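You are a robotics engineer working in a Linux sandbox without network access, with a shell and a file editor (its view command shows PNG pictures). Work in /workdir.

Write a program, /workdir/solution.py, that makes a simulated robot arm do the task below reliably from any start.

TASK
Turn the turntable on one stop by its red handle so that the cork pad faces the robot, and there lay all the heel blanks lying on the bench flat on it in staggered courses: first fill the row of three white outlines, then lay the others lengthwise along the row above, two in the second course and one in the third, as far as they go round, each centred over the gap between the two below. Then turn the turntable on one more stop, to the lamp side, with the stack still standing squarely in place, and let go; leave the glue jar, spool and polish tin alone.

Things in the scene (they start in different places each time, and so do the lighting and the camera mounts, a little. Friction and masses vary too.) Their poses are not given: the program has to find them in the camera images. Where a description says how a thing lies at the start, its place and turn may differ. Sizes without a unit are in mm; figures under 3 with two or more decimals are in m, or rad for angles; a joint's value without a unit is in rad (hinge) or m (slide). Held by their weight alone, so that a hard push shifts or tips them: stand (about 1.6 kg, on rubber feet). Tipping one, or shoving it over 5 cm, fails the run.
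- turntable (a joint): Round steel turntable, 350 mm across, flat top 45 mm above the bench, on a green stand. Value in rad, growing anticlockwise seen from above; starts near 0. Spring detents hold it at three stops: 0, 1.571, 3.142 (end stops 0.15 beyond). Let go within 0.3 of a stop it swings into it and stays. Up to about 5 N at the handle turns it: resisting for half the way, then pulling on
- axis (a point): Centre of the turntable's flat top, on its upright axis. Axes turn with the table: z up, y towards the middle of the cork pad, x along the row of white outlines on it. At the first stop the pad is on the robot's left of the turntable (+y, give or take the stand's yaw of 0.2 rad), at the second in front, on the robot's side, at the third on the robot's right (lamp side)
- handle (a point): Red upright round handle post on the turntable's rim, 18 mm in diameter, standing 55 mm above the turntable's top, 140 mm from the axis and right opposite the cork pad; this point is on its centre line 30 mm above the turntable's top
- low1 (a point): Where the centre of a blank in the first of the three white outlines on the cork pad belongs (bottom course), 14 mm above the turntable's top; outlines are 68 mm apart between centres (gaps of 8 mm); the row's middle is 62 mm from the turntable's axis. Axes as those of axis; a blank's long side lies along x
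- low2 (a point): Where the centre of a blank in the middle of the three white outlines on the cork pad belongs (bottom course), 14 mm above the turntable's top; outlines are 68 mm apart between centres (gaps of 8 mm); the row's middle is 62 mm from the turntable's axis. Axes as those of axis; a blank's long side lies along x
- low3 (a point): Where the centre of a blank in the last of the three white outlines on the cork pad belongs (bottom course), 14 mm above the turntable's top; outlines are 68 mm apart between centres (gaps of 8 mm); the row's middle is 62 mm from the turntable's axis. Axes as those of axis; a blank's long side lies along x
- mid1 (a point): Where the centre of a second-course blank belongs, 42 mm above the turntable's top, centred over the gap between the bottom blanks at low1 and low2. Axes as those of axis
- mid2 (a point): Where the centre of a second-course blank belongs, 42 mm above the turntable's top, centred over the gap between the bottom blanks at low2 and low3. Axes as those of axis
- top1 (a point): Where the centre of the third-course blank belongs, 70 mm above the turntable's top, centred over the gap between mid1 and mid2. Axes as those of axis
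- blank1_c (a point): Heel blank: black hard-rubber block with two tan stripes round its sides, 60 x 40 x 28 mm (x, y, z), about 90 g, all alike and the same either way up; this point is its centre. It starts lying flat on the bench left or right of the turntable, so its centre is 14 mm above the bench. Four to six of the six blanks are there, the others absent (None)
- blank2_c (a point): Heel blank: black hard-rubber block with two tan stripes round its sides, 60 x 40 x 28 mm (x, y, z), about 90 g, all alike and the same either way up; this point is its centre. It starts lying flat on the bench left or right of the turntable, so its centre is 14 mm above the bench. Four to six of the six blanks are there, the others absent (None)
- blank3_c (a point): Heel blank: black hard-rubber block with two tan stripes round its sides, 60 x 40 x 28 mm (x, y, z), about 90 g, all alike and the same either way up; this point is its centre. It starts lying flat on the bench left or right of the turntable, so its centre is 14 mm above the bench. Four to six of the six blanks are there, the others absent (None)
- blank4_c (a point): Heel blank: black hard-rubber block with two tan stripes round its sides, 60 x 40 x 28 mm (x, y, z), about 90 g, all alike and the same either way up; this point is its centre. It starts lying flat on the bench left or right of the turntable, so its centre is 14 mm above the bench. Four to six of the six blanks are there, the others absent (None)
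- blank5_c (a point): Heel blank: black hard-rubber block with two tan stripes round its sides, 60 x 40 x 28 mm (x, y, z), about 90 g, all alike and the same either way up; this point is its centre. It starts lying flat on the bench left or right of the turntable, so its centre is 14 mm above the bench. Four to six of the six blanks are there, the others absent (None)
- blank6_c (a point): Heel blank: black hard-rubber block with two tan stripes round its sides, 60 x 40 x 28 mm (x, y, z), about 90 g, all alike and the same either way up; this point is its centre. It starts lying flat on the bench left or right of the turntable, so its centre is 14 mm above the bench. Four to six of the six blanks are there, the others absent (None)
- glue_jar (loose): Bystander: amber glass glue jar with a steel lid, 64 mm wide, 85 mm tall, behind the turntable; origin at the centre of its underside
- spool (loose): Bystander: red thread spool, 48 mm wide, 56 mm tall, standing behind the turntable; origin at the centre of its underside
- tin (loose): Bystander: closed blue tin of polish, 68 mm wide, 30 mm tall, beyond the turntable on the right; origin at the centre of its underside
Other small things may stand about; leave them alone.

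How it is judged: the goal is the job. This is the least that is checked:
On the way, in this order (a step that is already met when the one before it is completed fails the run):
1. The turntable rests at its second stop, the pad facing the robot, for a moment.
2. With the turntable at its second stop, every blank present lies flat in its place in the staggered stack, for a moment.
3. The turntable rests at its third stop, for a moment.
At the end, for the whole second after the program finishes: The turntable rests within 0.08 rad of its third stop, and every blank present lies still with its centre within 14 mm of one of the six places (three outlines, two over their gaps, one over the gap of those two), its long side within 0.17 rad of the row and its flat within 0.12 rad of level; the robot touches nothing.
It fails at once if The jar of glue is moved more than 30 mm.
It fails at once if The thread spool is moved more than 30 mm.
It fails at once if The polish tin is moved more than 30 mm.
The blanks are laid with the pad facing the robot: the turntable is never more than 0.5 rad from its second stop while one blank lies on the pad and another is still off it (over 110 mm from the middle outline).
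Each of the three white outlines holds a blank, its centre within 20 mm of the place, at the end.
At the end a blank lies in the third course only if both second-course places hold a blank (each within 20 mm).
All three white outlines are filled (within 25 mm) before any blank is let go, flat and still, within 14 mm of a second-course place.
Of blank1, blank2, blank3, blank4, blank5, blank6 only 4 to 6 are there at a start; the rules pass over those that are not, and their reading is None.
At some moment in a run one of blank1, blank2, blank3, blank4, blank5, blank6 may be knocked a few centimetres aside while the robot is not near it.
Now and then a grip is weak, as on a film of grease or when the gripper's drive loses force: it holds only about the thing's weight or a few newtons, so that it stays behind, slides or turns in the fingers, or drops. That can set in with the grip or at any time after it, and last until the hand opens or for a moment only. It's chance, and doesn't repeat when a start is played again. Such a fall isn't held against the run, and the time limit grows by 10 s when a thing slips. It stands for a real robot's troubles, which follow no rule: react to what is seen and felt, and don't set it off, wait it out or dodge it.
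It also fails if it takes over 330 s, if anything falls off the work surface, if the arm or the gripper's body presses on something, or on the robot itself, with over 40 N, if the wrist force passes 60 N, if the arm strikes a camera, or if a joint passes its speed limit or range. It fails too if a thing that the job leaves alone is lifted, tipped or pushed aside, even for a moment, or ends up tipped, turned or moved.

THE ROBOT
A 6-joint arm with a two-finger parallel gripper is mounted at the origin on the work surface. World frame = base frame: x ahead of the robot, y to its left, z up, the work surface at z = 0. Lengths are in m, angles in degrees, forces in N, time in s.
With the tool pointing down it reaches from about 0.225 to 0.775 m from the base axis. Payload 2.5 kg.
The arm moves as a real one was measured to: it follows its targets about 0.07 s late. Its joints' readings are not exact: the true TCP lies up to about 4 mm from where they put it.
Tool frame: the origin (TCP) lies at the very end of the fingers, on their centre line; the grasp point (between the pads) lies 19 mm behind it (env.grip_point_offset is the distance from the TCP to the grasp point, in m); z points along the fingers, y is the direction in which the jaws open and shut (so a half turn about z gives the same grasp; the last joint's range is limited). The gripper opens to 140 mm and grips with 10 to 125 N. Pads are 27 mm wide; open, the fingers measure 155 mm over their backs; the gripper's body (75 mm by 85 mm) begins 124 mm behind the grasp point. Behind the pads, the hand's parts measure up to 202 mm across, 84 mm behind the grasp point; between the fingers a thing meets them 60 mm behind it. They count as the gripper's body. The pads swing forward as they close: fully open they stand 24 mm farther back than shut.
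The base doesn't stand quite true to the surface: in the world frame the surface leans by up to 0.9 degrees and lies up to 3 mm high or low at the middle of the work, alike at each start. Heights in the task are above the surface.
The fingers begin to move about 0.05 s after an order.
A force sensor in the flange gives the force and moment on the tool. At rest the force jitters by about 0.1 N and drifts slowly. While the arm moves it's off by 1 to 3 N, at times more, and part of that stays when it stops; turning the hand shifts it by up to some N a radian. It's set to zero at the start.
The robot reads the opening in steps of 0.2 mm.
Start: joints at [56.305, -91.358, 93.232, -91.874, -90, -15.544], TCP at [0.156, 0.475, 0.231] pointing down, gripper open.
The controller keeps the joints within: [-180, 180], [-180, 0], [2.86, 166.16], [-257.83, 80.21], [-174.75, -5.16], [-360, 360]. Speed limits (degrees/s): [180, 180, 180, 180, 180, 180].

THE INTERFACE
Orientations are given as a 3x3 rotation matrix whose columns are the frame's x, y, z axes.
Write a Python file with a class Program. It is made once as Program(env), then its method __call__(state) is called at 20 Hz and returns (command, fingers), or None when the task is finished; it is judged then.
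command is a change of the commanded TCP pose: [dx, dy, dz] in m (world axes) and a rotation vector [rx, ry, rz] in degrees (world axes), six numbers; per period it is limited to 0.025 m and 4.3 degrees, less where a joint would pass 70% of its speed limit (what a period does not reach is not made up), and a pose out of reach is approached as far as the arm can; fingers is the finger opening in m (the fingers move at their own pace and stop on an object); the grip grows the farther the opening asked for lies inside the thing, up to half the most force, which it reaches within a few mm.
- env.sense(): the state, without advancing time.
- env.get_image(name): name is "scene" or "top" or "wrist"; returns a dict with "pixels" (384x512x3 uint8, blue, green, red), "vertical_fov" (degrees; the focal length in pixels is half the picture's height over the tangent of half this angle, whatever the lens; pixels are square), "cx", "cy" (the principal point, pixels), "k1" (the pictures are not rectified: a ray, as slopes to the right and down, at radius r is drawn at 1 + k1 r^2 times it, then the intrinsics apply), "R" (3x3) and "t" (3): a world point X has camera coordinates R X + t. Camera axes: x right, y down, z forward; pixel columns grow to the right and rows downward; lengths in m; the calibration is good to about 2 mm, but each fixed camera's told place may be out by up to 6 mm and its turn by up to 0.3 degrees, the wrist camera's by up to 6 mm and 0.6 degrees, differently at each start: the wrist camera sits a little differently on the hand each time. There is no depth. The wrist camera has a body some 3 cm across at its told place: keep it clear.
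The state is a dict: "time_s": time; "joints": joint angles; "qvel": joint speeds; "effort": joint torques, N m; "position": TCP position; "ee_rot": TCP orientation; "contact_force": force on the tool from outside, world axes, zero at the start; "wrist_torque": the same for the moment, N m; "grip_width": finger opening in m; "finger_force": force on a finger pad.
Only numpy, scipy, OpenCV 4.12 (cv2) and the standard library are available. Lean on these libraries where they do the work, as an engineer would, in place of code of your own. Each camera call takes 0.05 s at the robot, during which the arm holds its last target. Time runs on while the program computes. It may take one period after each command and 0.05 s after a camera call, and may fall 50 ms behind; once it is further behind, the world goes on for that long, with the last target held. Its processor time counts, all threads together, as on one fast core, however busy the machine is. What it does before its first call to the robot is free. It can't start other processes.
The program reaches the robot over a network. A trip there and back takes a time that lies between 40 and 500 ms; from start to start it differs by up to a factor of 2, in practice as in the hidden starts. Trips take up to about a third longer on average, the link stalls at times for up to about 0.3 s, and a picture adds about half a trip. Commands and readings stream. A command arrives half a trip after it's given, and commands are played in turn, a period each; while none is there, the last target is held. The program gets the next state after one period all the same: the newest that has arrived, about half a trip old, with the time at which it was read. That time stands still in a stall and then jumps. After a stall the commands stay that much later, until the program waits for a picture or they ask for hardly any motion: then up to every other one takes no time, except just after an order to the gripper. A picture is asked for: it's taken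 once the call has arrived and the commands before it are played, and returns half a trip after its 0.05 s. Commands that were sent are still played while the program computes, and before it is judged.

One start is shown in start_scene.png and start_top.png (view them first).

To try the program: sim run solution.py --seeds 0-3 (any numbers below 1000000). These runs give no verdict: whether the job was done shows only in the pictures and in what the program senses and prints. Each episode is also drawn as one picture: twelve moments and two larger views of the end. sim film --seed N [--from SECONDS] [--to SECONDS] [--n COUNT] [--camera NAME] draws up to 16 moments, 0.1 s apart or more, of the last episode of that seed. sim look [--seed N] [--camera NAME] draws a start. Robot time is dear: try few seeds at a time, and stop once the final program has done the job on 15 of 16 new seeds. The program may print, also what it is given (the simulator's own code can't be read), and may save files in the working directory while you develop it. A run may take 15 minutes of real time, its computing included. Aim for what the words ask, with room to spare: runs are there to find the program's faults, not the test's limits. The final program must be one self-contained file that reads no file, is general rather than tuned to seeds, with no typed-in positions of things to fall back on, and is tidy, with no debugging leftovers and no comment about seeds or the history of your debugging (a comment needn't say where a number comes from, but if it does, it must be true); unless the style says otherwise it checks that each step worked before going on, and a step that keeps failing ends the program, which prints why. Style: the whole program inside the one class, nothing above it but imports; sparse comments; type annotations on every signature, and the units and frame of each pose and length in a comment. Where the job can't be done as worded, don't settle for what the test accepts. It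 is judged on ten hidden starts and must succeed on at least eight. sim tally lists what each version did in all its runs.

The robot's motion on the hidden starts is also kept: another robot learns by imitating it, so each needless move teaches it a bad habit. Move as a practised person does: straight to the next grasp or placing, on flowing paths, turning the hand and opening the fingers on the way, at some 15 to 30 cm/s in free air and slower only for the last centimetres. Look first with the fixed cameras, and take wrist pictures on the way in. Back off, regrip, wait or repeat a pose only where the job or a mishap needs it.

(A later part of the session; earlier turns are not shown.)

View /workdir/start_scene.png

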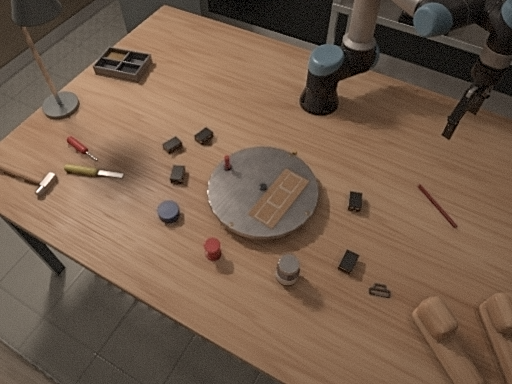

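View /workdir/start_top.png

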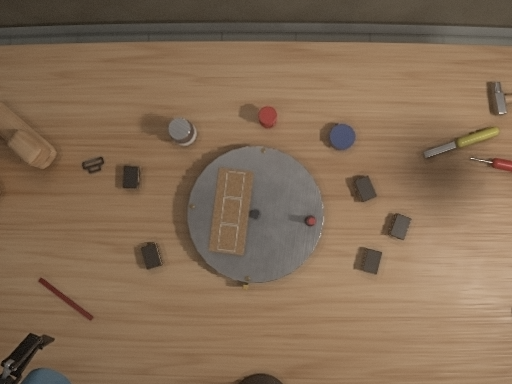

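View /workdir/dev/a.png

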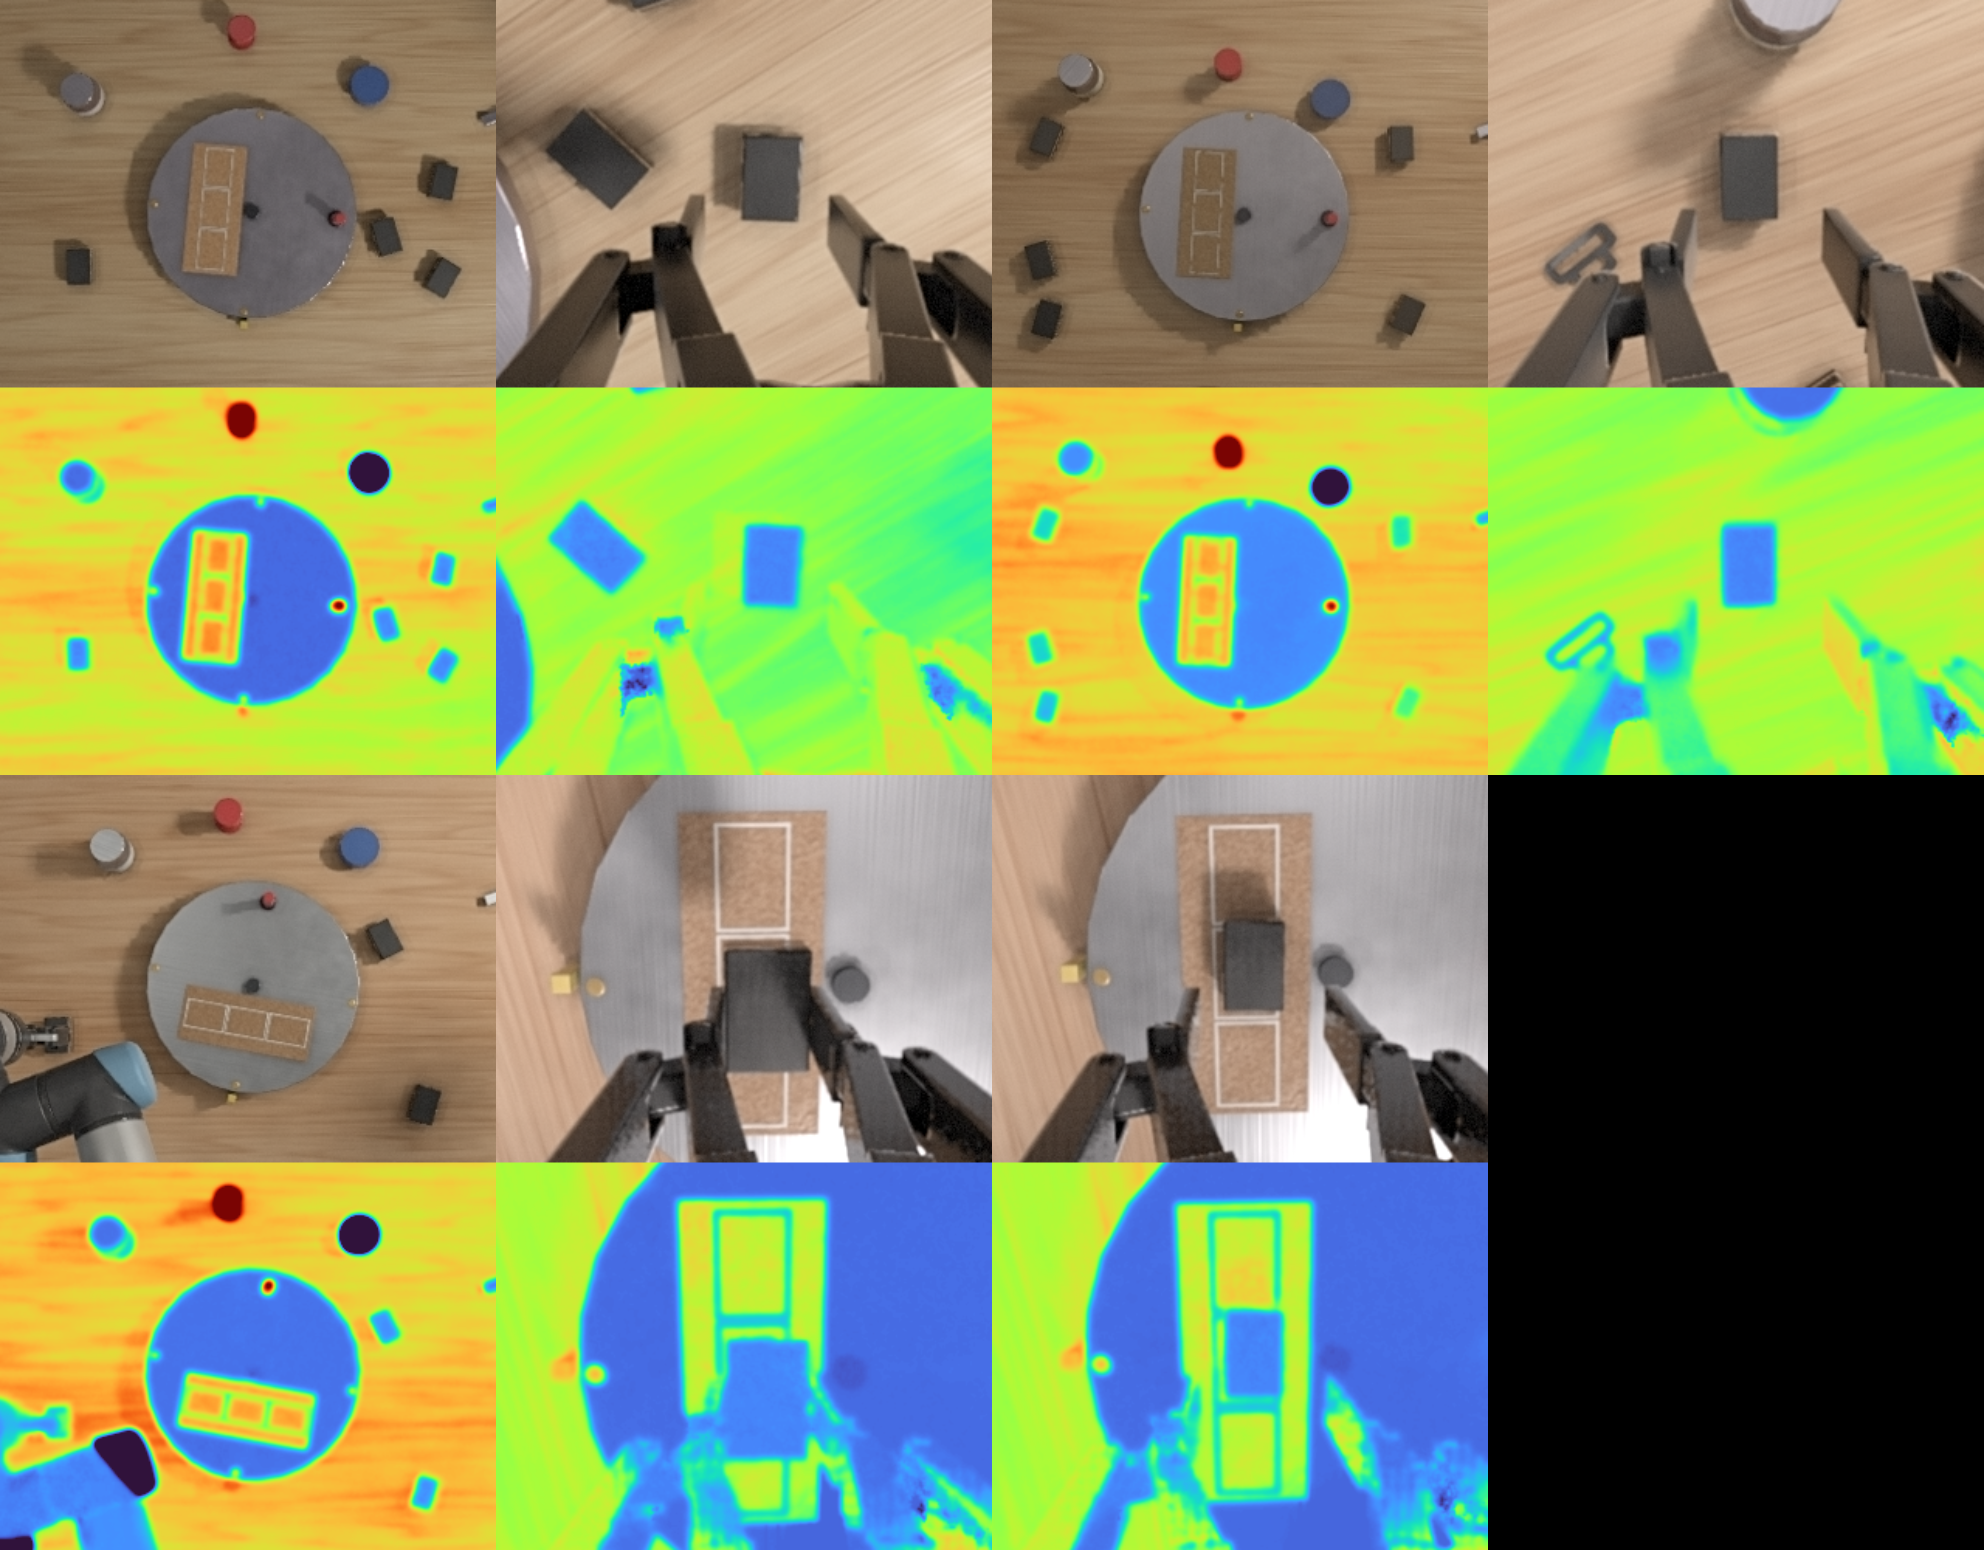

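```bash
cd /workdir; cat > dev/v.py <<'E'
from off0 import *
import lib
H=np.zeros((500,800,3),np.float32); o=[]
for i in range(12):
    d=pickle.load(open(f'dev/s{i}.pkl','rb')); p=Program(Env(d)); p.state=d['st']; p.posture=p.sensed_posture()
    try: p.survey_start()
    except p.Stuck: pass
    v=p.look('top'); p.mark_blanks(v)
    B=lib.blanks(d['top'],p.table[:2]); B=B[B[:,1]<.42]
    P=[p.pose([b[0],b[1],.014],cv2.Rodrigues(np.array([0,0,np.radians(b[2])]))[0]) for b in B]
    fg=cv2.erode(np.uint8(p.silhouettes(v,[p.top_face(x) for x in P])),np.ones((5,5)))>0
    bg=p.silhouettes(v,[p.corners(x) for x in P],.035)&~p.silhouettes(v,[p.corners(x) for x in P],.008)&(v.colour>.5)
    print(i,[ (np.median(v.colour[m]).round(2).item(),np.median(v.shade[m]).round(2).item()) for m in [fg&p.silhouettes(v,[p.top_face(x)]) for x in P]])
    for m,c in ((fg,2),(bg,1)):
        np.add.at(H[...,c],(np.clip(499-v.shade[m]*400,0,499).astype(int),np.clip(v.colour[m]*500,0,799).astype(int)),1)
    if i in(5,6,7,9): o.append(np.hstack([d['top']['pixels'][100:320,100:420],cv2.cvtColor(np.uint8(v.evidence*255),cv2.COLOR_GRAY2BGR)[100:320,100:420]]))
H=np.uint8(np.clip(cv2.GaussianBlur(H,(0,0),1.5)**.5*500,0,255)); H[::-1][::80]=80;H[:,::100]=80
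cv2.imwrite('dev/a.png',np.hstack([np.vstack(o),np.vstack([H,np.zeros((380,800,3),np.uint8)])]))
E
python3 dev/v.py
```

View /workdir/dev/a.png

```text
0 [(0.27000001072883606, 0.30000001192092896), (0.20999999344348907, 0.44999998807907104), (0.27000001072883606, 0.3400000035762787), (0.25, 0.46000000834465027), (0.25, 0.3400000035762787)]
1 [(0.2199999988079071, 0.3100000023841858), (0.20999999344348907, 0.3700000047683716), (0.20000000298023224, 0.4099999964237213), (0.17000000178813934, 0.5299999713897705)]
2 [(0.2199999988079071, 0.44999998807907104), (0.23000000417232513, 0.3499999940395355), (0.23000000417232513, 0.33000001311302185), (0.23000000417232513, 0.36000001430511475), (0.23999999463558197, 0.3700000047683716)]
3 [(0.20999999344348907, 0.3400000035762787), (0.2199999988079071, 0.3400000035762787), (0.23000000417232513, 0.33000001311302185), (0.20999999344348907, 0.3799999952316284), (0.1899999976158142, 0.3700000047683716)]
4 [(0.23999999463558197, 0.38999998569488525), (0.2199999988079071, 0.49000000953674316), (0.23000000417232513, 0.4000000059604645), (0.2199999988079071, 0.3700000047683716), (0.20999999344348907, 0.38999998569488525), (0.2199999988079071, 0.5)]
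5 [(0.1599999964237213, 0.5699999928474426), (0.2199999988079071, 0.38999998569488525), (0.17000000178813934, 0.49000000953674316), (0.1899999976158142, 0.46000000834465027)]
6 [(0.33000001311302185, 0.3400000035762787), (0.5699999928474426, 0.5), (0.4000000059604645, 0.4000000059604645), (0.4699999988079071, 0.6200000047683716), (0.4000000059604645, 0.49000000953674316)]
7 [(0.1599999964237213, 0.3700000047683716), (0.17000000178813934, 0.47999998927116394), (0.1599999964237213, 0.38999998569488525), (0.12999999523162842, 0.6100000143051147), (0.14000000059604645, 0.4699999988079071)]
8 [(0.2199999988079071, 0.3100000023841858), (0.25, 0.3400000035762787), (0.20999999344348907, 0.38999998569488525), (0.20000000298023224, 0.5400000214576721), (0.2199999988079071, 0.41999998688697815)]
9 [(0.23999999463558197, 0.6200000047683716), (0.25999999046325684, 0.38999998569488525), (0.23999999463558197, 0.5199999809265137), (0.27000001072883606, 0.41999998688697815), (0.23999999463558197, 0.41999998688697815)]
10 [(0.5099999904632568, 0.4300000071525574), (0.41999998688697815, 0.38999998569488525), (0.3100000023841858, 0.44999998807907104), (0.20000000298023224, 0.5600000023841858), (0.46000000834465027, 0.44999998807907104)]
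11 [(0.25999999046325684, 0.33000001311302185), (0.20999999344348907, 0.41999998688697815), (0.20000000298023224, 0.5299999713897705), (0.25, 0.3700000047683716), (0.23000000417232513, 0.38999998569488525)]
```

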